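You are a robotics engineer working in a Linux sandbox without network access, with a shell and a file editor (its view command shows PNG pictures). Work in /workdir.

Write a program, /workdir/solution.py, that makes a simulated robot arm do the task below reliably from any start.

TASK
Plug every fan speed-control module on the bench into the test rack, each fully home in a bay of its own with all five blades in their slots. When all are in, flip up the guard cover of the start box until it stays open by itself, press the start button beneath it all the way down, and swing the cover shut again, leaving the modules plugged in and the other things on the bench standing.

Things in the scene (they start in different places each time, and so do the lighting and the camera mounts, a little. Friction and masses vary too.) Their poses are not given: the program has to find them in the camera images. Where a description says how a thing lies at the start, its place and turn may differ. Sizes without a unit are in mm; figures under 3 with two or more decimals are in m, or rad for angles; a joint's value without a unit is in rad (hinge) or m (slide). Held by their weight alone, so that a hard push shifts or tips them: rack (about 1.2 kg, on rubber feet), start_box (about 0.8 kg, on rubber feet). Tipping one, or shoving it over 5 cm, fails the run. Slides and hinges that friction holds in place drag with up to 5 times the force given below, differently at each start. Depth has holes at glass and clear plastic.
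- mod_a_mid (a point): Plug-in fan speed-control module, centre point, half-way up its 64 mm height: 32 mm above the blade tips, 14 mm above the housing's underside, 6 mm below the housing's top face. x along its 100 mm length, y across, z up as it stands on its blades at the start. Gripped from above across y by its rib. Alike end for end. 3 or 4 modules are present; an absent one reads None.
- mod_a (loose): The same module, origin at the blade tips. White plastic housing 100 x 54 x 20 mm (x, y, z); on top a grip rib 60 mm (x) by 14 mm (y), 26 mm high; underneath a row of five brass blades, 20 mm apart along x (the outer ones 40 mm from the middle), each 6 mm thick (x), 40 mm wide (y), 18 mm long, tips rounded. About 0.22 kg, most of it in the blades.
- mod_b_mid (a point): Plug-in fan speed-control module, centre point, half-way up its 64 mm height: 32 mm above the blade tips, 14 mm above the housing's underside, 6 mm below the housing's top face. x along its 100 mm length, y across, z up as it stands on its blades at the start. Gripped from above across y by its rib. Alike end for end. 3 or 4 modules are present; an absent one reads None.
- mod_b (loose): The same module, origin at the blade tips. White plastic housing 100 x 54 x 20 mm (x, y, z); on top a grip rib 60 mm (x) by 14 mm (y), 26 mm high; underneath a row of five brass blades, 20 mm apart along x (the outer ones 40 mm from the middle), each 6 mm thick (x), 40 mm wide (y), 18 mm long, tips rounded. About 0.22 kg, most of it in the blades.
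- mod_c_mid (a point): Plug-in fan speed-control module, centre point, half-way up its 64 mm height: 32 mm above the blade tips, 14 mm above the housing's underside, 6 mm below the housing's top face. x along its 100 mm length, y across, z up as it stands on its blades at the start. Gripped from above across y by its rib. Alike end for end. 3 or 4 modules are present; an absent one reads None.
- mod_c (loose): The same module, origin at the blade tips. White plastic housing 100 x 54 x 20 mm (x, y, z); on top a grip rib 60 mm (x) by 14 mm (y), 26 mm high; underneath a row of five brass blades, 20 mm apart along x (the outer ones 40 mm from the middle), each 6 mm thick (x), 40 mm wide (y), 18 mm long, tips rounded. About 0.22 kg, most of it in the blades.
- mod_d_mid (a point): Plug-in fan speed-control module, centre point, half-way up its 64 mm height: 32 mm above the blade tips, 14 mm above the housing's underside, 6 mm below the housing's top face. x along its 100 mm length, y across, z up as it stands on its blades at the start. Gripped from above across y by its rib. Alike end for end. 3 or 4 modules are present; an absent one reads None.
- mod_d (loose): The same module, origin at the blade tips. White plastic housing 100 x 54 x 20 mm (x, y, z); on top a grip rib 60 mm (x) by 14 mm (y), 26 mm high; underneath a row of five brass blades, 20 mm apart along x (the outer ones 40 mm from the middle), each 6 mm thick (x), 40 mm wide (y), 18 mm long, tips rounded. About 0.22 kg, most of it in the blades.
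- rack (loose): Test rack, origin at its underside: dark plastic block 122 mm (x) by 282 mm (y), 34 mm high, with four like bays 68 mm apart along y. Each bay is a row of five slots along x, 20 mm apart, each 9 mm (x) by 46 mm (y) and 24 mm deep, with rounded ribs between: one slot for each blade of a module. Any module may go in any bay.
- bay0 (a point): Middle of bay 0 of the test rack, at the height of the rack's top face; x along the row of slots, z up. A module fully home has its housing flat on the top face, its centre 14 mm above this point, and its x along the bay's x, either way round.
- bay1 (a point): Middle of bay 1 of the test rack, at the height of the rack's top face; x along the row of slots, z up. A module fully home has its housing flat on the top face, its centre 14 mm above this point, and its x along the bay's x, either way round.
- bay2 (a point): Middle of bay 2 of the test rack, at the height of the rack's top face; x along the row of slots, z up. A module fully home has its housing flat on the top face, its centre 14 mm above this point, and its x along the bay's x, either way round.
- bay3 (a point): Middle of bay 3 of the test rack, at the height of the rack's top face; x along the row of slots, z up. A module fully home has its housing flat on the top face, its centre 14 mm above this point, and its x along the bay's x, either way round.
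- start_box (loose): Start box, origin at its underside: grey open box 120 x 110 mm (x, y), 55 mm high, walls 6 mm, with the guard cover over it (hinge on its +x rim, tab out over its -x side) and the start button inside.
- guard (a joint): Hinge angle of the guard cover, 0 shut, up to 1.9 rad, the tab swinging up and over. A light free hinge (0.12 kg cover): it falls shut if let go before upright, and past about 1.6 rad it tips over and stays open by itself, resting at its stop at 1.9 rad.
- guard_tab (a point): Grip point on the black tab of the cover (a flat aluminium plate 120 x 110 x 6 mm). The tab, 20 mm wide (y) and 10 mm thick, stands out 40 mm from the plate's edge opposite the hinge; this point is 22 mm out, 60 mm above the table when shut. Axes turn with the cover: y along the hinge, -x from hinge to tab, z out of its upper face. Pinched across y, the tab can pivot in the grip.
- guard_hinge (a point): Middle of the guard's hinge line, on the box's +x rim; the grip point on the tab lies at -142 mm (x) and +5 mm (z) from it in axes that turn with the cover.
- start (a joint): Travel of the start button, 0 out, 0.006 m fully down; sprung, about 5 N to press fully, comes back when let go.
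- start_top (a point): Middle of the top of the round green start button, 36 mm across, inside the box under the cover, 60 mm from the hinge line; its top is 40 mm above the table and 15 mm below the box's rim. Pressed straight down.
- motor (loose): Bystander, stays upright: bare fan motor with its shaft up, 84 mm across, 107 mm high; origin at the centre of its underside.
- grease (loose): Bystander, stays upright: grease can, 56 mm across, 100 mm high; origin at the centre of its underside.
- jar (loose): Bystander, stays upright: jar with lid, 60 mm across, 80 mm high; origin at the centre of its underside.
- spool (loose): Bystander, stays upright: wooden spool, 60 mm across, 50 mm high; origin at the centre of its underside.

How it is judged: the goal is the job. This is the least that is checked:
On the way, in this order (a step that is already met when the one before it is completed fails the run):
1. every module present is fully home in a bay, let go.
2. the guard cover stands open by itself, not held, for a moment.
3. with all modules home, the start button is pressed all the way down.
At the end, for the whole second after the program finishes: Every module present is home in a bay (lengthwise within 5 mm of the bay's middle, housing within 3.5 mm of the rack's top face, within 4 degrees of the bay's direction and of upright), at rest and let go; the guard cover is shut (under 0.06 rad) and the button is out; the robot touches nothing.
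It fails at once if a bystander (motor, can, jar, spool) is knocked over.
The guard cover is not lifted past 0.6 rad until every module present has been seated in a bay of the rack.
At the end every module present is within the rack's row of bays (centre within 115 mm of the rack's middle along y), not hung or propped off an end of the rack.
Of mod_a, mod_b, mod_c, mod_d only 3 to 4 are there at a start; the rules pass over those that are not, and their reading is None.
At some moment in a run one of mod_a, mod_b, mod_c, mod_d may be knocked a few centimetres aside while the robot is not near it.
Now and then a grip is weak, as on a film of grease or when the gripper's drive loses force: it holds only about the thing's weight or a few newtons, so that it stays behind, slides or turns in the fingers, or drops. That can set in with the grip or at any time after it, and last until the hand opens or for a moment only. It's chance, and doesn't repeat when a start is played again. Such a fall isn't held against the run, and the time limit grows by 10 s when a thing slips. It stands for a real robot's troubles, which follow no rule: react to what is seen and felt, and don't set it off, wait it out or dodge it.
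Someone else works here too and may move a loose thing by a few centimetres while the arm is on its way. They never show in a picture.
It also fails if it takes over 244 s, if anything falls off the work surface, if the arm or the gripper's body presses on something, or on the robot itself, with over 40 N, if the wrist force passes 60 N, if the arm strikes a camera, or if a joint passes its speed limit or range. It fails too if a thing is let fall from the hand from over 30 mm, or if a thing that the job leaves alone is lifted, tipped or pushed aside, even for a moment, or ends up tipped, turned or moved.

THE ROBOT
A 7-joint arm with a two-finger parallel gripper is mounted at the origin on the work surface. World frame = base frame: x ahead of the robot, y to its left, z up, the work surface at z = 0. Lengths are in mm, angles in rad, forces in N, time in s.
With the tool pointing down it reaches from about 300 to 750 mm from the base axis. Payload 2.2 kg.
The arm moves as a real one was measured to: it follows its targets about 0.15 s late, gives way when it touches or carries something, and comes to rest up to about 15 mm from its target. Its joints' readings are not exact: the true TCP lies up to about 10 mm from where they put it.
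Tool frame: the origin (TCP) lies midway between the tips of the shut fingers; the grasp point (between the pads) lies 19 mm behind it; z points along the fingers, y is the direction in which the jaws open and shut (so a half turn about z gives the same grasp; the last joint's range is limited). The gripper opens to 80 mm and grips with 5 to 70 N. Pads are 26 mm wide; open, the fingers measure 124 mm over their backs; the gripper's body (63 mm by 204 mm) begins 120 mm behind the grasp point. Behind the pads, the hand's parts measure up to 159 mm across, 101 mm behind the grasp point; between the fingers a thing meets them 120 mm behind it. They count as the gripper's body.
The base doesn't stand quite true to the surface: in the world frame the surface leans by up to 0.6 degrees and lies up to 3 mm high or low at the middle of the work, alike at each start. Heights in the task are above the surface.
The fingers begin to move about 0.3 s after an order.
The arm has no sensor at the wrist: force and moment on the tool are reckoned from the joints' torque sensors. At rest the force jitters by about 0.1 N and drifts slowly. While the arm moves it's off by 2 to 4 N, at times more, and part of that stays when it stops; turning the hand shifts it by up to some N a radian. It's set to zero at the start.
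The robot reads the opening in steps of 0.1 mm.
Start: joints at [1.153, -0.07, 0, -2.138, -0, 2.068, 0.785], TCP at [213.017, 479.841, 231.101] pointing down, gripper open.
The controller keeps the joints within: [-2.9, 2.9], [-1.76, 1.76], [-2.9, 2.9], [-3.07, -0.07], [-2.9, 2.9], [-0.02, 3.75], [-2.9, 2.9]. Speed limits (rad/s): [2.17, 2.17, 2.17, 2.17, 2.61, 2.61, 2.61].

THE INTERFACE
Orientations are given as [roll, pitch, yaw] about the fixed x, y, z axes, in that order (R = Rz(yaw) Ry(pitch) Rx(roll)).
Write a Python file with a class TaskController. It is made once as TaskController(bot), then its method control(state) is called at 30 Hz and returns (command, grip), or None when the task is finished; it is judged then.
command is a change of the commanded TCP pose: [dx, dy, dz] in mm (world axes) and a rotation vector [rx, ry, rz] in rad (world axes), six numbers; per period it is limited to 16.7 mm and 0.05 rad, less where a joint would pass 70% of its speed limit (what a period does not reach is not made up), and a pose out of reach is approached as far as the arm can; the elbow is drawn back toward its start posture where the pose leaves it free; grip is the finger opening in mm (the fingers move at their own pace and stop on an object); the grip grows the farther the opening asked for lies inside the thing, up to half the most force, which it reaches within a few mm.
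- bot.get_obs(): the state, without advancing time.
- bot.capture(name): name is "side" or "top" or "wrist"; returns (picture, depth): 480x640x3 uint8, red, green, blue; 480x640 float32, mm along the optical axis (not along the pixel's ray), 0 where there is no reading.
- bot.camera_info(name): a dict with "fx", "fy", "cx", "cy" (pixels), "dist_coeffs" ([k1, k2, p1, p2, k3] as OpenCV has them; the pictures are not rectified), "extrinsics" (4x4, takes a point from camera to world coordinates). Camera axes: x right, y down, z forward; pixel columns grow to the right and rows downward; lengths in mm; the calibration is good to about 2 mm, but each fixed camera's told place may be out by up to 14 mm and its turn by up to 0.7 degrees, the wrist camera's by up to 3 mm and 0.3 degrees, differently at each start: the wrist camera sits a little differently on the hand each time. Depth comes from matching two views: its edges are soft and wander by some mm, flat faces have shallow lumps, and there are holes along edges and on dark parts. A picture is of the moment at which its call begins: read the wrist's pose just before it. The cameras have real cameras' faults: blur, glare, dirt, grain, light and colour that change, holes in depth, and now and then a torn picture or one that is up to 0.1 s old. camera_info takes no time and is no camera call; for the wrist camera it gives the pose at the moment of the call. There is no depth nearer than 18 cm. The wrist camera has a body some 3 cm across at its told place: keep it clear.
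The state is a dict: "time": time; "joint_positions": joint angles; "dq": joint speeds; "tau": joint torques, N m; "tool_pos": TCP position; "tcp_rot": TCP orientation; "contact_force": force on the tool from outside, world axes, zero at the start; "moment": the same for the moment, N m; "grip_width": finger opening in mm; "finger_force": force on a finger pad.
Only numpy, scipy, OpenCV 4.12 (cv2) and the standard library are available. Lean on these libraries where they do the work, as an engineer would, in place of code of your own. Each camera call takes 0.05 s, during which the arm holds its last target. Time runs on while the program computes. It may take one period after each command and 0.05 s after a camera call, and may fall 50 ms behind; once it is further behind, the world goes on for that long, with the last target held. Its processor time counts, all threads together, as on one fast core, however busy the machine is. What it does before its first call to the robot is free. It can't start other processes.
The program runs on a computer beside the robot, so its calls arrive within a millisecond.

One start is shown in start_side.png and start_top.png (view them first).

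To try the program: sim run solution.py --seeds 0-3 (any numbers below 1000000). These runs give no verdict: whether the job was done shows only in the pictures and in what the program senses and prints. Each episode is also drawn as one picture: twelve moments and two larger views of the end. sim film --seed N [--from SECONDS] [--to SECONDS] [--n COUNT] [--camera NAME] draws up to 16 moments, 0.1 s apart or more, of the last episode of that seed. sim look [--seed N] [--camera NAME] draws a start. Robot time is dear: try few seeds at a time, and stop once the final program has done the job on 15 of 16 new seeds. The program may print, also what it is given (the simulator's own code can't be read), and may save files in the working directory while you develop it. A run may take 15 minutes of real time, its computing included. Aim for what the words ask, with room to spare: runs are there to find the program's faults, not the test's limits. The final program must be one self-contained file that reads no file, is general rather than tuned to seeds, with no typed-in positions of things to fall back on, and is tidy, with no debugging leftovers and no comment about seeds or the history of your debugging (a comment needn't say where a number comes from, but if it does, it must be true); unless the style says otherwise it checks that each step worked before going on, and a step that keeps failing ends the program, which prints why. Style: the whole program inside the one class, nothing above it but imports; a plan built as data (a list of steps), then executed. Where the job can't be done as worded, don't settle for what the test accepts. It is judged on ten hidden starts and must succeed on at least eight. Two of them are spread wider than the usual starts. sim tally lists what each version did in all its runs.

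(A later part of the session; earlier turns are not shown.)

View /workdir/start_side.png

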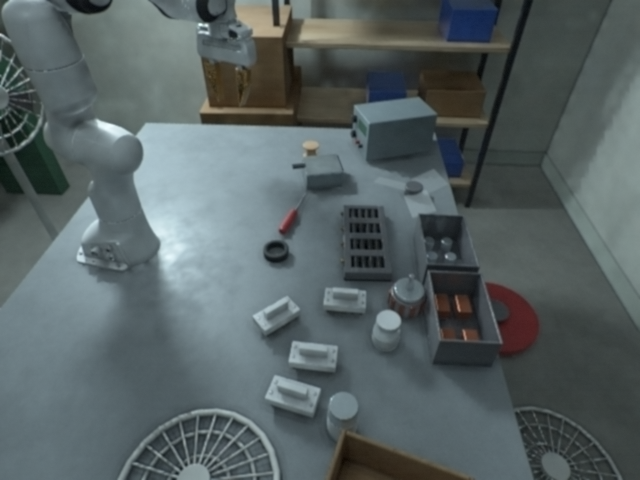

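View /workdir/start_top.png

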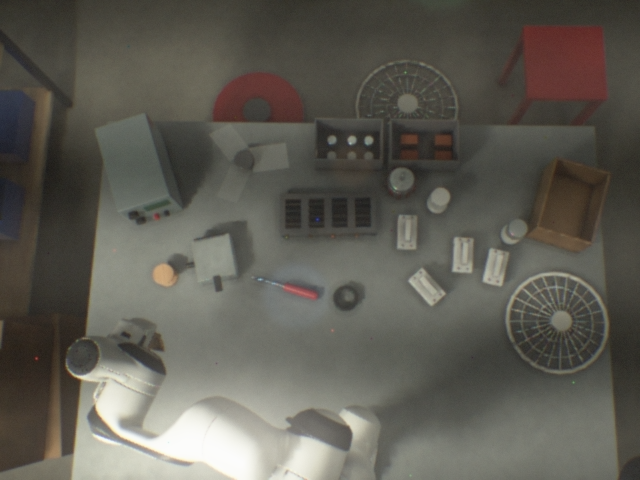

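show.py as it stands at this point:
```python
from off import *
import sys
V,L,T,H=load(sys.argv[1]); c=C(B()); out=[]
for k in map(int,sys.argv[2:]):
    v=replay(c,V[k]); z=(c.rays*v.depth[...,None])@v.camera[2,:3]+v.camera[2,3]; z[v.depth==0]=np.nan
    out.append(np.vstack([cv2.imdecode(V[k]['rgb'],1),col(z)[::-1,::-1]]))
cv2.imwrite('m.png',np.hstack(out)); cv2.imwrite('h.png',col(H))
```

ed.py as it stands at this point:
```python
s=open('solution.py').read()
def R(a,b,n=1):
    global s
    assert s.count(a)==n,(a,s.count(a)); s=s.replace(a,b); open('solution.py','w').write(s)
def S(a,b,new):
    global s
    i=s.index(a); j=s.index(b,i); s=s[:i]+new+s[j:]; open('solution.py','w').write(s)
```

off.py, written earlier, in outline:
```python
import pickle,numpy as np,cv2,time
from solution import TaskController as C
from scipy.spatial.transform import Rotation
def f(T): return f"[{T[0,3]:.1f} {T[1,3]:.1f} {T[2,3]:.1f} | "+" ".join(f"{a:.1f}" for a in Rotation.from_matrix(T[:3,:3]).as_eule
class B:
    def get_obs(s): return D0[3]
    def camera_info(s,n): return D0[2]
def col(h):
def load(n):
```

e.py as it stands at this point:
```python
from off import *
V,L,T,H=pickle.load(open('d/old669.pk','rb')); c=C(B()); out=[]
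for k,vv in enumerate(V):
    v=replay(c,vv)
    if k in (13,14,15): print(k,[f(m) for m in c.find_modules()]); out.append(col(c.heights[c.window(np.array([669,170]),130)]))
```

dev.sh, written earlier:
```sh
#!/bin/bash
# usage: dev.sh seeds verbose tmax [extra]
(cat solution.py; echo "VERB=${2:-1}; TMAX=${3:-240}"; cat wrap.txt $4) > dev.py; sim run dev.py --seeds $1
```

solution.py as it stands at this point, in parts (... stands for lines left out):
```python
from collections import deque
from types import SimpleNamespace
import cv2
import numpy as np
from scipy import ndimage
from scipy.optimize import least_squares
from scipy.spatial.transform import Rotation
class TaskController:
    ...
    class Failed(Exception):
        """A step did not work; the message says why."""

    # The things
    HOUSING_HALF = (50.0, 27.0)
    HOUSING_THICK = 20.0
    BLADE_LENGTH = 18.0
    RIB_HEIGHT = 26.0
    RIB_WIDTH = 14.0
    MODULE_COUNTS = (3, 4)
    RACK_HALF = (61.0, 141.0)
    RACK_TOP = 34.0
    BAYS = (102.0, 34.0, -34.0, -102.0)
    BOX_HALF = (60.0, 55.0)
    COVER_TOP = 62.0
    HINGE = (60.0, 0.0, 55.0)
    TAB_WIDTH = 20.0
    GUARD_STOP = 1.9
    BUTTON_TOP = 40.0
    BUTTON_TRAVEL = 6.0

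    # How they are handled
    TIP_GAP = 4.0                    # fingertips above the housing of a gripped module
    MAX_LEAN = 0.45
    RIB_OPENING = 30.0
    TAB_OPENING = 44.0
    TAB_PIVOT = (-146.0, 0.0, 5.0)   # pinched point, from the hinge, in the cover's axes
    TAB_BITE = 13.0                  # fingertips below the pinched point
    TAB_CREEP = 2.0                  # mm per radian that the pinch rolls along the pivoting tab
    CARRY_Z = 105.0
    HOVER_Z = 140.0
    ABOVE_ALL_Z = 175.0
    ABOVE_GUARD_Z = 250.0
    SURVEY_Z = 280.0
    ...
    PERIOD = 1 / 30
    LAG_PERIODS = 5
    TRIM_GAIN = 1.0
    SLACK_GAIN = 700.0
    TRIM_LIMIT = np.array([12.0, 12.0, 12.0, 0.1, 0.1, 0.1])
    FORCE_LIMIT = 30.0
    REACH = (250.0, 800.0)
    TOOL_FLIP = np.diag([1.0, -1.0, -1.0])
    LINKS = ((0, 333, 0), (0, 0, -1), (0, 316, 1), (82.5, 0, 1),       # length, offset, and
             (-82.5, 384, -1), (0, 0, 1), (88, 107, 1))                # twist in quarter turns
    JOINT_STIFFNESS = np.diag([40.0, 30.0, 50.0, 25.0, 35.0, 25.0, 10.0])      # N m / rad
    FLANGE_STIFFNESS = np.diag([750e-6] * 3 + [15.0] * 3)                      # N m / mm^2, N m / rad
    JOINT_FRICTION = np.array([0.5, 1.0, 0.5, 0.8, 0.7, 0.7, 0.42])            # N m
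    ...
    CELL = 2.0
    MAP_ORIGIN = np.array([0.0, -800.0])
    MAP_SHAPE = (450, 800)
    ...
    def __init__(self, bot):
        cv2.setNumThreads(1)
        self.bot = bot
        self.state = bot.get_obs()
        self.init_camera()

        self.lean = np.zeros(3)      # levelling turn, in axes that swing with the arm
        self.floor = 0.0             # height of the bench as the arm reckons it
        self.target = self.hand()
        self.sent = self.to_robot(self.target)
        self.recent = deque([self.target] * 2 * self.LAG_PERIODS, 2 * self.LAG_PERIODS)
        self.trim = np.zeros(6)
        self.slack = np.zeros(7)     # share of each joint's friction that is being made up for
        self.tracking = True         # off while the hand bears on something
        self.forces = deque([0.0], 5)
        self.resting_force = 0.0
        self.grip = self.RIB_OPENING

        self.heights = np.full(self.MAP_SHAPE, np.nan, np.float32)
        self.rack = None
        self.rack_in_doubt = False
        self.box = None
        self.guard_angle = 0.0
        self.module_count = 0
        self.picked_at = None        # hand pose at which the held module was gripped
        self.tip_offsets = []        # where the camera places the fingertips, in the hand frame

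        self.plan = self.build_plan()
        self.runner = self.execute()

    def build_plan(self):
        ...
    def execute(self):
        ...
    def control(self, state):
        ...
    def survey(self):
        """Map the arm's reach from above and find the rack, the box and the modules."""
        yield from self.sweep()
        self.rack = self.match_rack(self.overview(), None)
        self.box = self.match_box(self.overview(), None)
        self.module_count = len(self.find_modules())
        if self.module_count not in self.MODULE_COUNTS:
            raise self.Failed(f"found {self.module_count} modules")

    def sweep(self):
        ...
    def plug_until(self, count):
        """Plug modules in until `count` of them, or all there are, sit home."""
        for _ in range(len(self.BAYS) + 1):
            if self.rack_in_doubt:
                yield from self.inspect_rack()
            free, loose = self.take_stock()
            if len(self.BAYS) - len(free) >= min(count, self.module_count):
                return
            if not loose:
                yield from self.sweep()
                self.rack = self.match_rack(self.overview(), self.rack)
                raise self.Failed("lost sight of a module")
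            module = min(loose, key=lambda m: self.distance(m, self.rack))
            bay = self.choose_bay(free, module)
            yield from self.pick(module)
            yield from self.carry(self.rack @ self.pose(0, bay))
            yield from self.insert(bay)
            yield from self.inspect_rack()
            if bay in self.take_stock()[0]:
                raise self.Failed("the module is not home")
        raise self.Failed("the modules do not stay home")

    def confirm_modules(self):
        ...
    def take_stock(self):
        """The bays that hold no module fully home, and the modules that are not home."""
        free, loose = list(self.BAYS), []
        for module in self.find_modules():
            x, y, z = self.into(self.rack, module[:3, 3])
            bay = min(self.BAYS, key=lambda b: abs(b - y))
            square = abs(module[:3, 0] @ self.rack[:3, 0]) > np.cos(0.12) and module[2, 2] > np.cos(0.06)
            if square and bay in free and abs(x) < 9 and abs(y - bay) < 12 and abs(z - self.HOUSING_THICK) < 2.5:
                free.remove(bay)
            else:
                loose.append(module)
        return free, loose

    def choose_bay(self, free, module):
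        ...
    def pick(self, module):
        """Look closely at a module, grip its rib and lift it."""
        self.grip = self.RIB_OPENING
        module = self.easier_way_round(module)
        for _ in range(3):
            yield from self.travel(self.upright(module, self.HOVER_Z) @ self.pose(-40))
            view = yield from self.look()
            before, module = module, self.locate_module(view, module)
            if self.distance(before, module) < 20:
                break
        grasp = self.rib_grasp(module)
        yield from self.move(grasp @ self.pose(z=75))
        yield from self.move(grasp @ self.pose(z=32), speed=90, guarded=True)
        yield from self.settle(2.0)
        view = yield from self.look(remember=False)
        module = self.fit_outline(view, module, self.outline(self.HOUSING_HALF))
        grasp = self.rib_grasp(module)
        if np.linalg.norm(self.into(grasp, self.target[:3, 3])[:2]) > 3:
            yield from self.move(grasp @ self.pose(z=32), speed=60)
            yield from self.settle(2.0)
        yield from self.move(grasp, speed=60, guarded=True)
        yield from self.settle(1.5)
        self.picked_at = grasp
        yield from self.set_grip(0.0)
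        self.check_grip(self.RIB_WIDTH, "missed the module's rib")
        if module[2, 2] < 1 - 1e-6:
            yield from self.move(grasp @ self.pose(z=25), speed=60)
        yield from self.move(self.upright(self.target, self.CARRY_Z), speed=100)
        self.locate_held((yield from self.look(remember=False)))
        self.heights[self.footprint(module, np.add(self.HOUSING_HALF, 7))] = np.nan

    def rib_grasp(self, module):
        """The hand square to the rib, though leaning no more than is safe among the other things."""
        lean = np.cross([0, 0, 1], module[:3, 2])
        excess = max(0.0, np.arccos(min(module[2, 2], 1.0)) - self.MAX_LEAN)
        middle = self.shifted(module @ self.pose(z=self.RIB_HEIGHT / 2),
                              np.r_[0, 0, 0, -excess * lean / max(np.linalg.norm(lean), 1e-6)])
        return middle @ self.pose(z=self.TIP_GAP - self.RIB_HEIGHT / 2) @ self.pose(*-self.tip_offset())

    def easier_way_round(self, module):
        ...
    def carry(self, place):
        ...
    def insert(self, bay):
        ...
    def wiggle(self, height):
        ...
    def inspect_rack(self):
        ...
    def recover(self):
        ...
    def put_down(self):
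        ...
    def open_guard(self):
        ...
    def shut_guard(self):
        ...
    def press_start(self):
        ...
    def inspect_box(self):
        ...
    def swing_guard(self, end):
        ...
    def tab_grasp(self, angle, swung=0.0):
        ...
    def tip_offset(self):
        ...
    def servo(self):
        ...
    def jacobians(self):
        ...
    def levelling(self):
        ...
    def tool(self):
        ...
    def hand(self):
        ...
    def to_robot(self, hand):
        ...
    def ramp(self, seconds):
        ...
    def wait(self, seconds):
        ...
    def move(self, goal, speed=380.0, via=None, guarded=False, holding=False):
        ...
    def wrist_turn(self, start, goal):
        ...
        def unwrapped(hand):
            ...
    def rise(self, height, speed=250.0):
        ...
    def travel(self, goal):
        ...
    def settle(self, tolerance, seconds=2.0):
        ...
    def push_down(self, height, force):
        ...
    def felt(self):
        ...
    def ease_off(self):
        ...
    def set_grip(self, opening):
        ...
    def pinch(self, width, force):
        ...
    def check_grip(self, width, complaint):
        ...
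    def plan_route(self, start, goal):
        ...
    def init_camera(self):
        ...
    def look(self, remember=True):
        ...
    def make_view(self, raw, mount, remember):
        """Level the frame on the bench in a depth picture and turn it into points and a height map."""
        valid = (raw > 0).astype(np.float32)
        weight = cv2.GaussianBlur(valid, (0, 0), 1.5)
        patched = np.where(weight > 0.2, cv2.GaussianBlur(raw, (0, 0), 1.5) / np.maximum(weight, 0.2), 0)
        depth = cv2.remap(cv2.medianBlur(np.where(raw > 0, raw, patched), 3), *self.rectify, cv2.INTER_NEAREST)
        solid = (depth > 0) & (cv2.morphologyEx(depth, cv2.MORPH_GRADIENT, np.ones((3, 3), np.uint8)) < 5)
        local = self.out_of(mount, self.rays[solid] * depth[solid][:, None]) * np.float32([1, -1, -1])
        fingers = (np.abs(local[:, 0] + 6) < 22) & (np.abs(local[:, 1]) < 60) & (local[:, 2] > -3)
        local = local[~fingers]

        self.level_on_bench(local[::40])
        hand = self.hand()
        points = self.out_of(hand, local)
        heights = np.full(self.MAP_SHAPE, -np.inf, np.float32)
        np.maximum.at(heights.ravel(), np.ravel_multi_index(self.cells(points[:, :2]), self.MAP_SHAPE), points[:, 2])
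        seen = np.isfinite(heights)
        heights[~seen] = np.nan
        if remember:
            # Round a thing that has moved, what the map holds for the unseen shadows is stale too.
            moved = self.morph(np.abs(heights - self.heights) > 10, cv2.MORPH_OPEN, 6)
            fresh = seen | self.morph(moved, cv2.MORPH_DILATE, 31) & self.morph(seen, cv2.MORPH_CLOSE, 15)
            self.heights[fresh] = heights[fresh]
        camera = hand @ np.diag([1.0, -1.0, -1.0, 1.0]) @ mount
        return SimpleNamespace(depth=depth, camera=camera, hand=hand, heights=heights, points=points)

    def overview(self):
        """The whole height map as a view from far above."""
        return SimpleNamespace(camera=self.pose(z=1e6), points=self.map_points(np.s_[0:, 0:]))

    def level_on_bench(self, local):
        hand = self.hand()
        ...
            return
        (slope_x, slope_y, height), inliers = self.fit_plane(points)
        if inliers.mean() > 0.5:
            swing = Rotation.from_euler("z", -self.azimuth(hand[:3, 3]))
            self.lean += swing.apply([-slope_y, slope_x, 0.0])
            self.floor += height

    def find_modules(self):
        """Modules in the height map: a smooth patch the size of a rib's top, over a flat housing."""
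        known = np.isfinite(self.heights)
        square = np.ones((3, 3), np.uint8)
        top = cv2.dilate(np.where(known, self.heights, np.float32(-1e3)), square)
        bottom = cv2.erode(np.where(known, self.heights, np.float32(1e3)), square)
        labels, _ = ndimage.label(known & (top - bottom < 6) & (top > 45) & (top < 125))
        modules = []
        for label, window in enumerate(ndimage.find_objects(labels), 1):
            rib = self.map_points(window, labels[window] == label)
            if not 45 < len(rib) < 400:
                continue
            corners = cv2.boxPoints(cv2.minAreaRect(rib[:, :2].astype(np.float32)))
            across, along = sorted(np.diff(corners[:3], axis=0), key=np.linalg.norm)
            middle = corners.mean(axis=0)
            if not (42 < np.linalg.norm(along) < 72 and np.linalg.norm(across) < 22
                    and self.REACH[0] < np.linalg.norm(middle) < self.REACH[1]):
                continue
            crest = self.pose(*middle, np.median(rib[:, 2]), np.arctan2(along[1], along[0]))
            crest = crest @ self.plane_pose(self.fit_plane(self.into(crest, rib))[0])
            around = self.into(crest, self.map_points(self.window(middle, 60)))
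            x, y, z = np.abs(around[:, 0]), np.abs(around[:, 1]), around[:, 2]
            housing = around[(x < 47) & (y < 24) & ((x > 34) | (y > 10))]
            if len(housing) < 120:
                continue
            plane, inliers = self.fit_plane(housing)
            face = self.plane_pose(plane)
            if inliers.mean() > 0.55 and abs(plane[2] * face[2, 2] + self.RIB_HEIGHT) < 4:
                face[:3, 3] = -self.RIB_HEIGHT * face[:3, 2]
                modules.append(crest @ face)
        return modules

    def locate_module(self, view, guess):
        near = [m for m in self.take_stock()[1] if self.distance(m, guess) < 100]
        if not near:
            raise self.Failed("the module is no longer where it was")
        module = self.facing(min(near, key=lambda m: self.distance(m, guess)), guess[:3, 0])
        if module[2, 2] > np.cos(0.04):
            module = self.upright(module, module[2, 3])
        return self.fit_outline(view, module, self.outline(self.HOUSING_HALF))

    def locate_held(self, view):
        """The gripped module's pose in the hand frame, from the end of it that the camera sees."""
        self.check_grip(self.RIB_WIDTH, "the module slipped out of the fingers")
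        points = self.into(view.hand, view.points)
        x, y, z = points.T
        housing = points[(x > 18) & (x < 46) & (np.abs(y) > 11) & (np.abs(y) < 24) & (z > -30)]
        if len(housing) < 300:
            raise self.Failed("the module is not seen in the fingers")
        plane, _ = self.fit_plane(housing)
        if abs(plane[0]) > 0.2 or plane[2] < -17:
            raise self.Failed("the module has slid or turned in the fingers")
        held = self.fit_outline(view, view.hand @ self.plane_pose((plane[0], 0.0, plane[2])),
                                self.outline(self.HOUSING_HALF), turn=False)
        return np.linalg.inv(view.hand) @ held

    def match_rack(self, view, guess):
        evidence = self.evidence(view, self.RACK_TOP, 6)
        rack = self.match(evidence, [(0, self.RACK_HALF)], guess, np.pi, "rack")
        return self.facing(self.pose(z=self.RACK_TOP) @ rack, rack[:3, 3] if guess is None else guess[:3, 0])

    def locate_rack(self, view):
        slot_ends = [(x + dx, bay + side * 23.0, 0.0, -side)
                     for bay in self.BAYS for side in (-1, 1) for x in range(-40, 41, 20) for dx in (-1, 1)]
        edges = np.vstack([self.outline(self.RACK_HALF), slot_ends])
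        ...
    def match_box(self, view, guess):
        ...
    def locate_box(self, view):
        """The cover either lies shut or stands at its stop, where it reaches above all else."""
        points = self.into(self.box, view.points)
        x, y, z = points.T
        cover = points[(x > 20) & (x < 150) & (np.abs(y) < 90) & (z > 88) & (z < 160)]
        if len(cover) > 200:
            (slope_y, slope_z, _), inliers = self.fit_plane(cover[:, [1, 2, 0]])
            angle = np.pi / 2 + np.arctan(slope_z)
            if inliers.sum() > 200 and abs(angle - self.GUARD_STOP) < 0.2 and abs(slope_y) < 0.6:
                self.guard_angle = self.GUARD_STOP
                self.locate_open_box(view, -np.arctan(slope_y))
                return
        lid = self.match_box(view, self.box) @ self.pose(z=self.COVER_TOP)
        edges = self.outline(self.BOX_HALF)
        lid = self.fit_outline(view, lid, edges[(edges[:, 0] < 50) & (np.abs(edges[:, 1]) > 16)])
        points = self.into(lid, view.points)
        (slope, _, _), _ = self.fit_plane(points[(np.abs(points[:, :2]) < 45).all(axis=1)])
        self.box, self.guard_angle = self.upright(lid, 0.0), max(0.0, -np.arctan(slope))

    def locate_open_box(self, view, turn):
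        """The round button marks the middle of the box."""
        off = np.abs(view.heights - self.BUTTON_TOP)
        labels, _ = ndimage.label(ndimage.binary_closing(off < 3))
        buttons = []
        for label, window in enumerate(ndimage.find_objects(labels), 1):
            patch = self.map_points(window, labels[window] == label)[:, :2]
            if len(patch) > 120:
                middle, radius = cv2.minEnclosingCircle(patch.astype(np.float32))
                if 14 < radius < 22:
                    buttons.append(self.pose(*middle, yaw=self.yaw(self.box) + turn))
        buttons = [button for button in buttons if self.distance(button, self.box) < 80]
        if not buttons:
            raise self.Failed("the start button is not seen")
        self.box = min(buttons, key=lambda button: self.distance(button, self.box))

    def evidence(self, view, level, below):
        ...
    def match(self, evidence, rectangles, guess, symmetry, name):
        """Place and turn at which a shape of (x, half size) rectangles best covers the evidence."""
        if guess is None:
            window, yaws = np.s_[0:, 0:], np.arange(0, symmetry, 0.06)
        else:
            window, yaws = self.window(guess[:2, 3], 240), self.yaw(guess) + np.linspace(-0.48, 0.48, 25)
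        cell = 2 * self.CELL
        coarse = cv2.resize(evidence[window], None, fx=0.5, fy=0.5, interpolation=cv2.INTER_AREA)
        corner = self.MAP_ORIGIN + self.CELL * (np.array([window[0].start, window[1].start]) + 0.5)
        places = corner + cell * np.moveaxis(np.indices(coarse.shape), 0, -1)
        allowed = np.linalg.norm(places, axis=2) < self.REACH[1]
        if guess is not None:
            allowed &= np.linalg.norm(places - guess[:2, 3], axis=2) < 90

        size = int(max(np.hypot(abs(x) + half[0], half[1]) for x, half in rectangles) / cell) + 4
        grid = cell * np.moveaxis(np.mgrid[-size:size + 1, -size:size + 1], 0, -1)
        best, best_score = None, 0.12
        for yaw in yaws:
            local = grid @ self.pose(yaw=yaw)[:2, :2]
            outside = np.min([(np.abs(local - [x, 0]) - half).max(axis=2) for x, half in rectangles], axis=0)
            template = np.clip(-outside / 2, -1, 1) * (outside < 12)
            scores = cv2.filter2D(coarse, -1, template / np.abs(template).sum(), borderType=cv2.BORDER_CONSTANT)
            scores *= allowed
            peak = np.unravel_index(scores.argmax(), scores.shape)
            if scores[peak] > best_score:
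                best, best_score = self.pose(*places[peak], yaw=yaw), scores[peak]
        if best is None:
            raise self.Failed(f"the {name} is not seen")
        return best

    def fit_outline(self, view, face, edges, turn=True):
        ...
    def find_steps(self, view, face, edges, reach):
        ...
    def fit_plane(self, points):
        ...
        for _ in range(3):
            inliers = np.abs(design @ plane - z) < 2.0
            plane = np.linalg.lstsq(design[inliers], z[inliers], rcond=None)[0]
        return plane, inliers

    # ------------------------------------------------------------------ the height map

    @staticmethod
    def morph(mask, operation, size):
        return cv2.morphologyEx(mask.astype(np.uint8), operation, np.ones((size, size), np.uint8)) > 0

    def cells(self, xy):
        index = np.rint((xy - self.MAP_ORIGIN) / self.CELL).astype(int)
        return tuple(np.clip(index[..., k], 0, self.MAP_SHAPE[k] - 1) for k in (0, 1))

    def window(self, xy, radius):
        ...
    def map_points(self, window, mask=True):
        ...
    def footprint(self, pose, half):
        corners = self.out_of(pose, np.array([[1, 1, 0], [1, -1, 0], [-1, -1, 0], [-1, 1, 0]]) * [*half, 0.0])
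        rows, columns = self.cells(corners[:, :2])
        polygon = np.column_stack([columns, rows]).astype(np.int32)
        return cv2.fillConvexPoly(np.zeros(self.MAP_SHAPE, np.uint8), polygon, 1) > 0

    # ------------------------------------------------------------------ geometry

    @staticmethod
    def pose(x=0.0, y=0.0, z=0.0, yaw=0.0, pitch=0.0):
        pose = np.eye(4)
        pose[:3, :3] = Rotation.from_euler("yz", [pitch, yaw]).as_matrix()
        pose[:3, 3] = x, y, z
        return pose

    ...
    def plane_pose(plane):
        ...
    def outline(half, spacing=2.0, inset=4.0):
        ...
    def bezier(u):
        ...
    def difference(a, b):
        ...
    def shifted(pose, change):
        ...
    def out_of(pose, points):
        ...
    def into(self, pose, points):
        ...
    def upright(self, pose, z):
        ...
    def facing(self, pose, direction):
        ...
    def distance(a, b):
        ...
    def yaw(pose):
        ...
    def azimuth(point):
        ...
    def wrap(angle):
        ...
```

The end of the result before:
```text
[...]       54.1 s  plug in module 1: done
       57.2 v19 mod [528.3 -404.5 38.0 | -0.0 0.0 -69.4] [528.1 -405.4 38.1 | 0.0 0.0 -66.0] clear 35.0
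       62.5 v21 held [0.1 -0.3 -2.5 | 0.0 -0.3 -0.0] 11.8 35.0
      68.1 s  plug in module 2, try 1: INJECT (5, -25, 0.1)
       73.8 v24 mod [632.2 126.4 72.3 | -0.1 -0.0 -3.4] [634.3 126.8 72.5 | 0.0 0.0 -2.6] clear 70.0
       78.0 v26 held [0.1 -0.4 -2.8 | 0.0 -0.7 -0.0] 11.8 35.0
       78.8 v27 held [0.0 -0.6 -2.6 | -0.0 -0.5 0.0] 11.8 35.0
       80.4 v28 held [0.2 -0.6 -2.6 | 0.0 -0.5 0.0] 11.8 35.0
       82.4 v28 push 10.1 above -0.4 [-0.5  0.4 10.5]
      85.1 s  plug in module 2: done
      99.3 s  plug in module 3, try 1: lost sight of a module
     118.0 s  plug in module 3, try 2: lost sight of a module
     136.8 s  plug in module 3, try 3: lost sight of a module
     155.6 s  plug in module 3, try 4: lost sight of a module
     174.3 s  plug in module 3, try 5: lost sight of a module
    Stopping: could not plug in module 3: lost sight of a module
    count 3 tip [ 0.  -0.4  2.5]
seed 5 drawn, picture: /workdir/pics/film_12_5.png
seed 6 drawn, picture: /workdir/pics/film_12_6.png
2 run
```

```bash
cd /workdir; python3 show.py d/r19583_63f0.pk 34; cp m.png m1.png;  python3 show.py d/r19583_d978.pk 11; python3 -c "
import cv2,numpy as np
cv2.imwrite('m.png',np.hstack([cv2.imread('m1.png'),cv2.imread('m.png')]))"
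```

View /workdir/m.png

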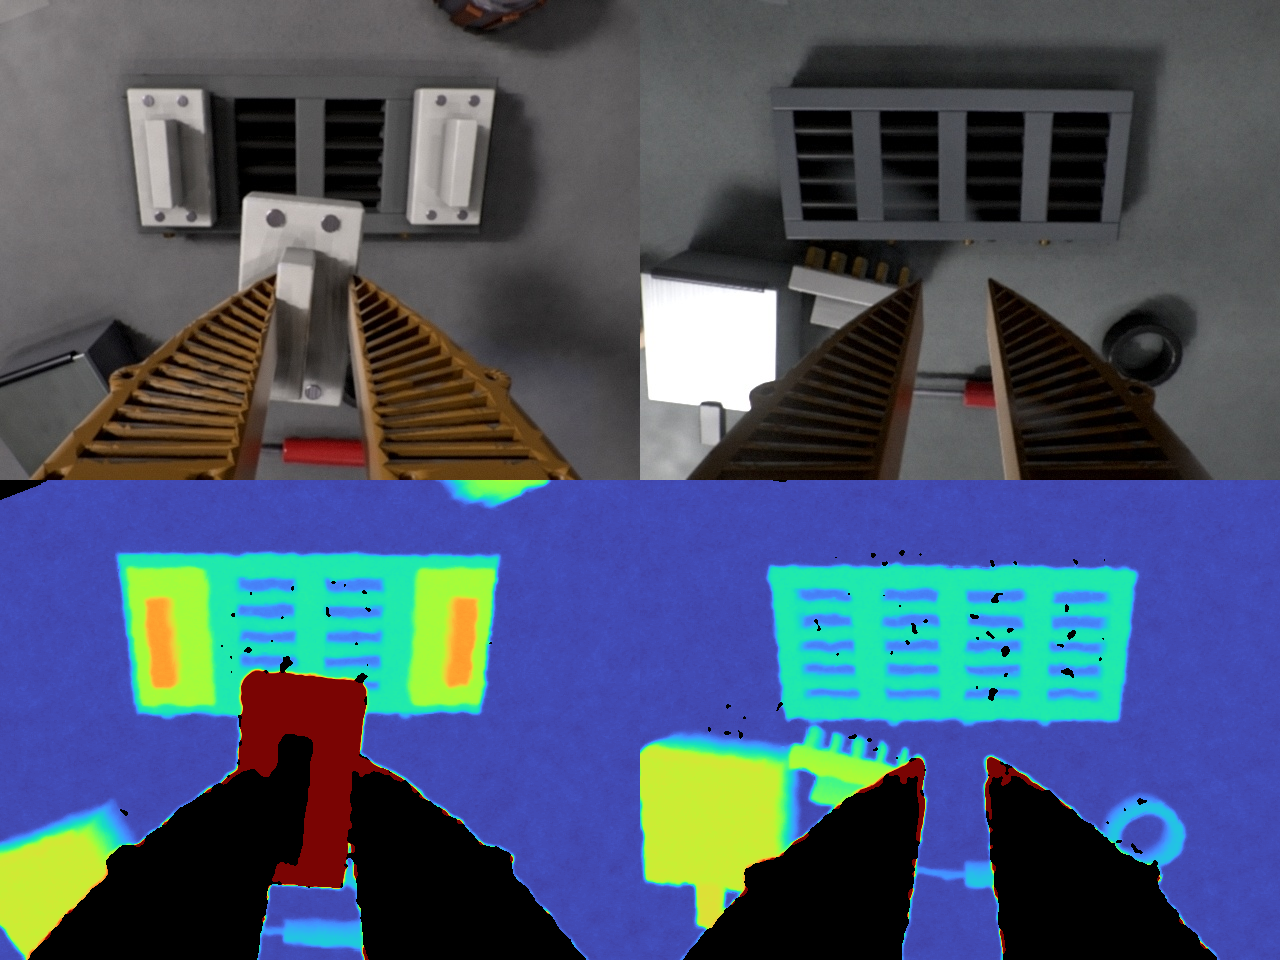

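```bash
cd /workdir; python3 - <<'E'
from ed import *
S('    def find_modules','    def locate_held','''    def find_modules(self):
        """Modules in the height map, each recognised from the smooth patch that is uppermost on it."""
        known = np.isfinite(self.heights)
        square = np.ones((3, 3), np.uint8)
        top = cv2.dilate(np.where(known, self.heights, np.float32(-1e3)), square)
        bottom = cv2.erode(np.where(known, self.heights, np.float32(1e3)), square)
        labels, _ = ndimage.label(known & (top - bottom < 6) & (bottom > 47) & (top < 125))
        modules = []
        for label, window in enumerate(ndimage.find_objects(labels), 1):
            patch = self.map_points(window, labels[window] == label)
            if not 45 < len(patch) < 650:
                continue
            corners = cv2.boxPoints(cv2.minAreaRect(patch[:, :2].astype(np.float32)))
            across, along = sorted(np.diff(corners[:3], axis=0), key=np.linalg.norm)
            middle, length = corners.mean(axis=0), np.linalg.norm(along)
            if 42 < length < 110 and np.linalg.norm(across) < 26 and self.in_reach(middle):
                crest = self.pose(*middle, np.median(patch[:, 2]), np.arctan2(along[1], along[0]))
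                crest = crest @ self.plane_pose(self.fit_plane(self.into(crest, patch))[0])
                around = self.into(crest, self.map_points(self.window(middle, 65)))
                module = (self.standing_module if length < 72 else self.toppled_module)(around)
                if module is not None:
                    modules.append(crest @ module)
        return modules

    def standing_module(self, points):
        """Pose of the module, if the points' frame lies on a rib's top with a flat housing below."""
        x, y = np.abs(points[:, :2]).T
        housing = points[(x < 47) & (y < 24) & ((x > 34) | (y > 10))]
        if len(housing) < 120:
            return None
        plane, inliers = self.fit_plane(housing)
        module = self.plane_pose(plane)
        if inliers.mean() < 0.55 or abs(plane[2] * module[2, 2] + self.RIB_HEIGHT) > 4:
            return None
        module[:3, 3] = -self.RIB_HEIGHT * module[:3, 2]
        return module

    def toppled_module(self, points):
        """Pose of the module, if the points' frame lies on a housing's side with the rib beside it."""
        x, y, z = points.T
        half_width = self.HOUSING_HALF[1]
        for side in (-1, 1):
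            rib = z[(np.abs(x) < 26) & (side * y > 15) & (side * y < 33)]
            if len(rib) > 60 and np.mean(np.abs(rib + half_width - self.RIB_WIDTH / 2) < 4) > 0.7:
                face = self.pose(0, side * self.HOUSING_THICK / 2, -half_width)
                return self.shifted(face, [0, 0, 0, -side * np.pi / 2, 0, 0])
        return None

    def locate_module(self, view, guess):
        near = [m for m in self.take_stock()[1] if self.distance(m, guess) < 100]
        if not near:
            raise self.Failed("the module is no longer where it was")
        module = self.facing(min(near, key=lambda m: self.distance(m, guess)), guess[:3, 0])
        if self.tilt(module) > self.TOPPLED or self.distance(module, guess) > 30:
            return module
        if self.tilt(module) < 0.04:
            module = self.upright(module, module[2, 3])
        return self.fit_outline(view, module, self.outline(self.HOUSING_HALF))

''')
R("allowed = np.linalg.norm(places, axis=2) < self.REACH[1]","allowed = self.in_reach(places)")
R('''    @staticmethod
    def distance(''','''    def in_reach(self, xy):
        radius = np.linalg.norm(xy, axis=-1)
        return (radius > self.REACH[0]) & (radius < self.REACH[1])

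    @staticmethod
    def tilt(pose):
        return np.arccos(min(pose[2, 2], 1.0))

    @staticmethod
    def distance(''')
R("np.arccos(min(module[2, 2], 1.0)) -","self.tilt(module) -")
R("if module[2, 2] < 1 - 1e-6:","if self.tilt(module) > 0.01:")
R("module[2, 2] > np.cos(0.06)","self.tilt(module) < 0.06")
R("    MAX_LEAN = 0.45\n","    MAX_LEAN = 0.45\n    TOPPLED = 1.0                    # tilt beyond which a module lies on its side\n")
S('    def pick(','        grasp = self.rib_grasp','''    def inspect_module(self, module):
        """A module's pose from close above, following it if it has been moved."""
        self.grip = self.RIB_OPENING
        for _ in range(3):
            before = self.easier_way_round(module)
            yield from self.travel(self.upright(before, self.HOVER_Z) @ self.pose(-40))
            module = self.locate_module((yield from self.look()), before)
            if self.distance(before, module) < 20:
                break
        return module

    def stand_up(self, module):
        """Take a toppled module's rib by its ends and roll it over its blades until it rights itself."""
        if module[2, 1] < 0:
            module = module @ self.pose(yaw=np.pi)
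        blade_edge = module @ self.pose(0, -20, -self.HOUSING_THICK - self.BLADE_LENGTH)
        rib = module @ self.pose(z=18, yaw=np.pi / 2)
        grasp = self.easier_way_round(self.upright(rib, rib[2, 3] - 8))
        self.grip = 78.0
        yield from self.move(self.upright(grasp, self.HOVER_Z))
        yield from self.move(grasp @ self.pose(z=40), speed=90, guarded=True)
        yield from self.settle(1.5)
        yield from self.move(grasp, speed=50, guarded=True)
        yield from self.set_grip(self.RIB_LENGTH - 3)
        self.check_grip(self.RIB_LENGTH, "missed the toppled module's rib")
        hold = np.linalg.inv(blade_edge) @ grasp
        roll = np.r_[0, 0, 0, (0.55 - self.tilt(module)) * module[:3, 0]]
        for share in self.ramp(2.0):
            self.target = self.shifted(blade_edge, share * roll) @ hold
            yield
        yield from self.set_grip(78.0)
        yield from self.rise(self.HOVER_Z, speed=120)

    def pick(self, module):
        """Look closely at a module, grip its rib and lift it."""
        module = yield from self.inspect_module(module)
        if self.tilt(module) > self.TOPPLED:
            yield from self.stand_up(module)
            module = yield from self.inspect_module(module)
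            if self.tilt(module) > self.TOPPLED:
                raise self.Failed("the module still lies on its side")
''')
R("    RIB_WIDTH = 14.0\n","    RIB_WIDTH = 14.0\n    RIB_LENGTH = 60.0\n")
R('''        rib = module @ self.pose(z=18, yaw=np.pi / 2)
        grasp = self.easier_way_round(self.upright(rib, rib[2, 3] - 8))''','''        rib = module @ self.pose(z=18)
        grasp = self.easier_way_round(self.upright(rib, rib[2, 3] - 8) @ self.pose(yaw=np.pi / 2))''')
R('''                yield from self.sweep()
                self.rack = self.match_rack(self.overview(), self.rack)
                raise self.Failed("lost sight of a module")
''','''                yield from self.sweep()
                if not self.take_stock()[1]:
                    raise self.Failed("lost sight of a module")
                self.rack_in_doubt = True
                continue
''')
E
cat > e.py <<'E'
from off import *
import sys
V,L,T,H=load(sys.argv[1]); c=C(B())
for k,vv in enumerate(V):
    v=replay(c,vv); M=c.find_modules(); print(k,len(M),[f(m) for m in M if c.tilt(m)>.05])
E
python3 e.py d/r19583_d978.pk | head -45
python3 - <<'E'
s=open('inj.txt').read()
a=s.index('s.faults=[(0'); b=s.index('\n',a)
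s=s[:a]+"s.faults=[(0,-45,0.0),(-55,0,0),(3,-9,0.0)] if s.rack[1,3]<60 else [(-60,-20,1.2),(8,-60,.15),(-10,-6,0)]"+s[b:]
s=s.replace("; s.grip=30","")
open('inj.txt','w').write(s)
E
python3 -c "
from off import *
for n in ('63f0','d978'): print([t for t in load(f'd/r19583_{n}.pk')[2] if 'rack' in t][0])"
```

```text
0 0 []
1 0 []
2 1 []
3 2 []
4 3 []
5 3 []
6 3 []
7 3 []
8 3 []
9 3 []
10 4 ['[526.4 224.4 31.5 | -72.3 -0.4 69.0]']
11 3 ['[531.5 234.7 31.2 | -74.2 -0.2 69.4]']
12 3 ['[531.5 234.7 31.2 | -74.2 -0.2 69.4]']
13 3 ['[531.5 234.7 31.2 | -74.2 -0.2 69.4]']
14 3 ['[531.5 234.7 31.2 | -74.2 -0.2 69.4]']
15 3 ['[531.5 234.7 31.2 | -74.2 -0.2 69.4]']
16 3 ['[531.5 234.7 31.2 | -74.2 -0.2 69.4]']
17 3 ['[531.5 234.7 31.2 | -74.2 -0.2 69.4]']
18 4 ['[531.2 232.2 30.7 | -75.6 0.1 69.4]']
19 4 ['[531.2 232.2 30.7 | -75.6 0.1 69.4]']
20 4 ['[531.2 232.2 30.7 | -75.6 0.1 69.4]']
21 4 ['[531.2 232.2 30.7 | -75.6 0.1 69.4]']
22 4 ['[528.8 225.4 30.4 | -76.2 -0.3 69.2]']
23 4 ['[532.6 236.4 30.7 | -75.3 0.2 69.4]']
24 3 []
25 3 []
26 3 []
27 3 []
28 3 []
29 4 ['[531.4 233.2 30.7 | -75.4 0.1 69.4]']
30 3 []
31 3 []
32 3 []
33 2 []
34 2 []
35 2 []
36 2 []
37 2 []
38 2 []
39 3 ['[526.5 225.0 31.4 | -73.5 -0.4 69.0]']
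40 2 []
41 2 []
42 2 []
43 2 []
44 2 []
   34.9 v11 rack [607.7 23.1 34.0 | 0.0 0.0 -14.7]
   33.8 v11 rack [629.6 119.6 34.0 | 0.0 0.0 -8.5]
```

```bash
cd /workdir; python3 - <<'E'
from ed import *
S('''        seen = np.isfinite(heights)
''','    def overview','''        heights[np.isinf(heights)] = np.nan
        camera = hand @ np.diag([1.0, -1.0, -1.0, 1.0]) @ mount
        if remember:
            self.update_map(heights, camera[:2, 3])
        return SimpleNamespace(depth=depth, camera=camera, hand=hand, heights=heights, points=points)

    def update_map(self, heights, eye):
        """Take over the cells seen at least as squarely as before, and those round a thing that moved."""
        seen = np.isfinite(heights)
        x, y = (self.MAP_ORIGIN[k] + self.CELL * np.arange(self.MAP_SHAPE[k]) - eye[k] for k in (0, 1))
        slant = np.maximum(np.hypot(x[:, None], y), 200)
        moved = self.morph(np.abs(heights - self.heights) > 10, cv2.MORPH_OPEN, 6)
        fresh = self.morph(moved, cv2.MORPH_DILATE, 41) & self.morph(seen, cv2.MORPH_CLOSE, 15)
        fresh |= seen & (slant < self.slant + 10)
        self.heights[fresh], self.slant[fresh] = heights[fresh], slant[fresh]

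''')
R('''        self.rack = None
''','''        self.slant = np.full(self.MAP_SHAPE, np.inf)    # how far aside of each cell the camera was
        self.rack = None
''')
R('''        off = np.abs(view.heights - self.BUTTON_TOP)
''','''        off = np.abs(self.heights - self.BUTTON_TOP)
''')
R("self.locate_open_box(view, -np","self.locate_open_box(-np"); R("locate_open_box(self, view, turn)","locate_open_box(self, turn)")
R("hand=hand, heights=heights, points","hand=hand, points")
E
python3 e.py d/r19583_d978.pk | sed -n '20,45p'; for f in d/r19*; do python3 e.py $f | awk '{printf $2" "}'; echo; done;  ./dev.sh 5-6 1 240 inj.txt | grep -vE ' (settle|rack) '
```

```text
19 4 ['[530.5 233.2 31.0 | -75.4 1.0 66.4]']
20 4 ['[530.5 233.2 31.0 | -75.4 1.0 66.4]']
21 4 ['[530.5 233.2 31.0 | -75.4 1.0 66.4]']
22 4 ['[528.8 225.4 30.4 | -76.2 -0.3 69.2]']
23 4 ['[532.6 236.4 30.7 | -75.3 0.2 69.4]']
24 3 []
25 3 []
26 3 []
27 3 []
28 3 []
29 4 ['[531.1 233.6 30.9 | -74.9 0.5 68.2]']
30 3 []
31 3 []
32 3 []
33 2 []
34 2 []
35 2 []
36 3 ['[525.9 226.1 31.2 | -74.1 0.3 70.8]']
37 2 []
38 2 []
39 3 ['[526.5 225.0 31.4 | -73.5 -0.4 69.0]']
40 3 ['[526.5 225.0 31.4 | -73.5 -0.4 69.0]']
41 3 ['[526.5 225.0 31.4 | -73.5 -0.4 69.0]']
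42 3 ['[526.5 225.0 31.4 | -73.5 -0.4 69.0]']
43 3 ['[526.5 225.0 31.4 | -73.5 -0.4 69.0]']
44 2 []
0 2 2 2 3 4 4 4 4 4 4 4 4 4 4 4 5 4 4 4 4 4 4 4 4 4 4 4 5 5 5 5 5 5 6 6 6 6 6 6 
0 2 2 3 3 3 3 3 3 3 3 3 3 3 3 3 3 3 3 4 4 4 4 4 4 5 5 3 3 3 3 3 3 3 3 3 3 3 3 
0 1 1 3 3 3 3 3 3 3 4 3 3 3 3 3 3 3 3 3 3 4 4 4 4 4 4 4 4 4 4 4 4 3 3 3 3 3 2 2 1 1 1 2 2 2 2 2 2 1 1 1 2 2 2 2 2 2 1 1 1 2 2 2 2 2 2 1 1 1 
0 0 1 2 3 3 3 3 3 3 4 3 3 3 3 3 3 3 4 4 4 4 4 4 3 3 3 3 3 4 3 3 3 2 2 2 3 2 2 3 3 3 3 3 2 3 2 2 3 3 3 3 3 2 3 2 2 3 3 3 3 3 2 2 3 2 2 2 2 2 2 2 3 2 
seed 5: ran (185.84 s, 1.56 s of it while the program computed)
  peaks (forces smoothed over 0.04 s; joint_speed as a share of its limit): {'wrist_N': 16.64, 'joint_speed': 0.7}; upsets: ['mod_c knocked at 50.3 s']
  printed:
    d/r20181_b76b.pk
      14.1 s  survey the bench: done
       18.3 v7 mod [503.0 -269.0 37.9 | 0.1 -0.1 24.8] [505.1 -265.7 38.3 | 0.0 0.0 22.6] clear 92.0
       24.4 v9 held [0.6 0.0 -4.5 | 0.0 -1.1 -0.0] 11.8 35.0
      29.1 s  plug in module 1, try 1: INJECT (0, -45, 0.0)
       34.1 v12 mod [615.2 51.7 63.9 | 22.5 0.4 -15.7] [616.4 51.4 63.4 | 22.6 -0.2 -14.7] clear 77.0
       39.1 v14 held [-1.2 -0.1 -4.2 | 0.0 -0.3 0.0] 11.8 35.0
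      42.2 s  plug in module 1, try 2: INJECT (-55, 0, 0)
       47.9 v17 mod [536.6 74.3 57.1 | 0.5 -34.7 -16.6] [535.0 75.5 55.5 | -0.1 -35.1 -14.7] clear 95.0
       55.3 v19 held [2.4 -0.2 -2.3 | -0.0 -9.5 -0.0] 11.8 35.2
      59.3 s  plug in module 1, try 3: INJECT (3, -9, 0.0)
       65.0 v22 mod [584.4 -88.8 72.4 | -0.6 -0.1 -15.9] [587.0 -88.3 72.6 | 0.0 0.0 -14.6] clear 118.0
       69.1 v24 held [-0.2 -0.2 -4.5 | 0.0 -1.0 -0.0] 11.7 35.0
       69.8 v25 held [-0.2 -0.3 -4.6 | 0.0 -1.0 0.0] 11.7 35.0
       71.3 v26 held [-0.1 -0.3 -4.4 | 0.0 -0.6 -0.0] 11.7 35.0
       73.3 v26 push 10.2 above -0.1 [-0.4  0.1  8.3]
      75.9 s  plug in module 1: done
       78.9 v28 mod [624.7 -294.0 38.2 | -0.1 -0.1 -104.0] [622.0 -294.9 38.2 | 0.0 0.0 -102.8] clear 60.0
       84.6 v30 held [-1.3 -0.3 -6.5 | 0.0 -0.8 -0.0] 11.6 35.0
    NO LOW ROUTE 84.6333
       88.7 v31 held [-1.2 -0.3 -6.5 | 0.0 -0.9 -0.0] 11.6 35.0
       90.6 v32 held [-0.9 -0.3 -6.3 | -0.0 -0.7 0.0] 11.6 35.0
       92.6 v32 push 10.3 above -0.2 [-0.  -1.7  9.9]
      95.2 s  plug in module 2: done
       115.4 v42 mod [433.9 -416.0 37.9 | 0.1 0.0 66.3] [436.8 -411.1 38.3 | 0.0 0.0 66.7] clear 46.0
       121.0 v44 held [-0.1 0.0 -6.9 | 0.0 -1.3 -0.0] 11.5 35.0
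       125.4 v45 held [-0.3 -0.0 -7.0 | 0.0 -1.3 0.0] 11.5 35.0
       128.1 v46 held [-0.3 -0.0 -7.1 | -0.0 -1.3 -0.0] 11.5 35.0
       129.9 v46 push 9.7 above -0.6 [ 0.1 -0.8  7.4]
     132.4 s  plug in module 3: done
     132.4 s  plug in module 4: done
     149.3 s  confirm that no module is left: done
       151.6 v56 box [436.1 292.2 0.0 | 0.0 0.0 6.0] 0.0
       162.2 v56 tabforce [-2.4 -0.2 -1.4]
       164.0 v57 box [436.0 288.3 0.0 | 0.0 0.0 6.0] 1.9
     164.0 s  open the guard: done
       164.5 v58 box [436.3 288.6 0.0 | 0.0 0.0 6.1] 1.9
       168.7 v58 push 16.6 above -1.0 [ 0.1  0.7 13.9]
     170.7 s  press start: done
       171.4 v59 box [436.3 289.0 0.0 | 0.0 0.0 6.2] 1.9
       182.8 v59 tabforce [ 2.3 -2.4 10.2]
       184.4 v60 box [429.3 287.6 0.0 | 0.0 0.0 6.2] 0.0
     184.4 s  shut the guard: done
    count 3 tip [ 0.  -0.3 -1.2]
seed 6: ran (200.32 s, 1.8 s of it while the program computed)
  peaks (forces smoothed over 0.04 s; joint_speed as a share of its limit): {'wrist_N': 11.06, 'joint_speed': 0.47}; upsets: ['mod_a knocked at 17.7 s']
  printed:
    d/r20180_2842.pk
      14.1 s  survey the bench: done
       18.3 v7 mod [674.9 -135.9 38.2 | -0.3 0.0 20.0] [678.0 -134.8 38.1 | 0.0 0.0 19.0] clear 46.0
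       23.5 v9 held [0.9 -0.3 -5.2 | -0.0 -0.6 0.0] 11.8 35.0
      28.7 s  plug in module 1, try 1: INJECT (-60, -20, 1.2)
       35.4 v12 mod [532.0 232.5 31.1 | -74.8 -0.1 69.4] [527.7 226.5 32.2 | -71.3 0.1 68.2] clear 10.0
      47.7 s  plug in module 1, try 2: the module is no longer where it was
       55.9 v16 mod [396.5 -355.7 37.7 | 0.1 0.1 -29.7] [414.1 -294.9 38.1 | 0.4 -0.0 -26.6] clear 114.0
       56.9 v17 mod [414.1 -294.9 38.1 | 0.4 -0.0 -26.6] [414.9 -294.3 38.0 | 0.0 0.0 -25.6] clear 113.0
       62.1 v19 held [0.8 -0.2 -3.4 | 0.0 -0.4 -0.0] 11.8 35.0
      68.1 s  plug in module 1, try 3: INJECT (8, -60, 0.15)
       73.1 v22 mod [641.2 158.3 72.1 | 0.6 -0.4 -0.0] [643.6 159.4 72.1 | 0.0 0.0 0.4] clear -
       77.3 v24 held [-0.0 -0.4 -4.9 | 0.0 -0.9 0.0] 11.8 35.0
      80.5 s  plug in module 1, try 4: INJECT (-10, -6, 0)
       85.8 v27 mod [623.8 147.7 72.3 | -0.5 0.3 -7.6] [625.4 148.8 72.3 | 0.0 0.0 -9.1] clear -
       90.4 v29 held [0.5 -0.5 -5.3 | 0.0 -0.6 0.0] 11.8 35.0
       91.2 v30 held [0.5 -0.5 -5.3 | 0.0 -0.6 -0.0] 11.8 35.0
       92.7 v31 held [0.7 -0.4 -5.3 | -0.0 -0.6 -0.0] 11.8 35.0
       94.6 v31 push 9.9 above -0.3 [-0.5 -0.   8.1]
      97.1 s  plug in module 1: done
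       100.1 v33 mod [526.0 -405.3 38.1 | 0.3 0.1 -69.4] [528.1 -405.3 38.1 | 0.0 0.0 -66.3] clear 35.0
       105.6 v35 held [-0.6 -0.4 -3.9 | 0.0 -0.5 -0.0] 11.8 35.0
    NO LOW ROUTE 105.625
       110.4 v36 held [-0.5 -0.4 -3.8 | -0.0 -0.2 0.0] 11.8 35.0
       113.5 v37 held [-0.4 -0.4 -3.8 | 0.0 -0.3 0.0] 11.8 35.0
       115.6 v37 push 10.2 above -0.2 [ 0.3 -0.4  7.8]
     118.2 s  plug in module 2: done
     132.5 s  plug in module 3, try 1: lost sight of a module
     151.1 s  plug in module 3, try 2: lost sight of a module
     169.7 s  plug in module 3, try 3: lost sight of a module
     176.7 s  plug in module 3, try 4: the module is no longer where it was
     196.2 s  plug in module 3, try 5: lost sight of a module
    Stopping: could not plug in module 3: lost sight of a module
    count 3 tip [ 0.  -0.4  1.9]
seed 5 drawn, picture: /workdir/pics/film_14_5.png
seed 6 drawn, picture: /workdir/pics/film_14_6.png
2 run
```

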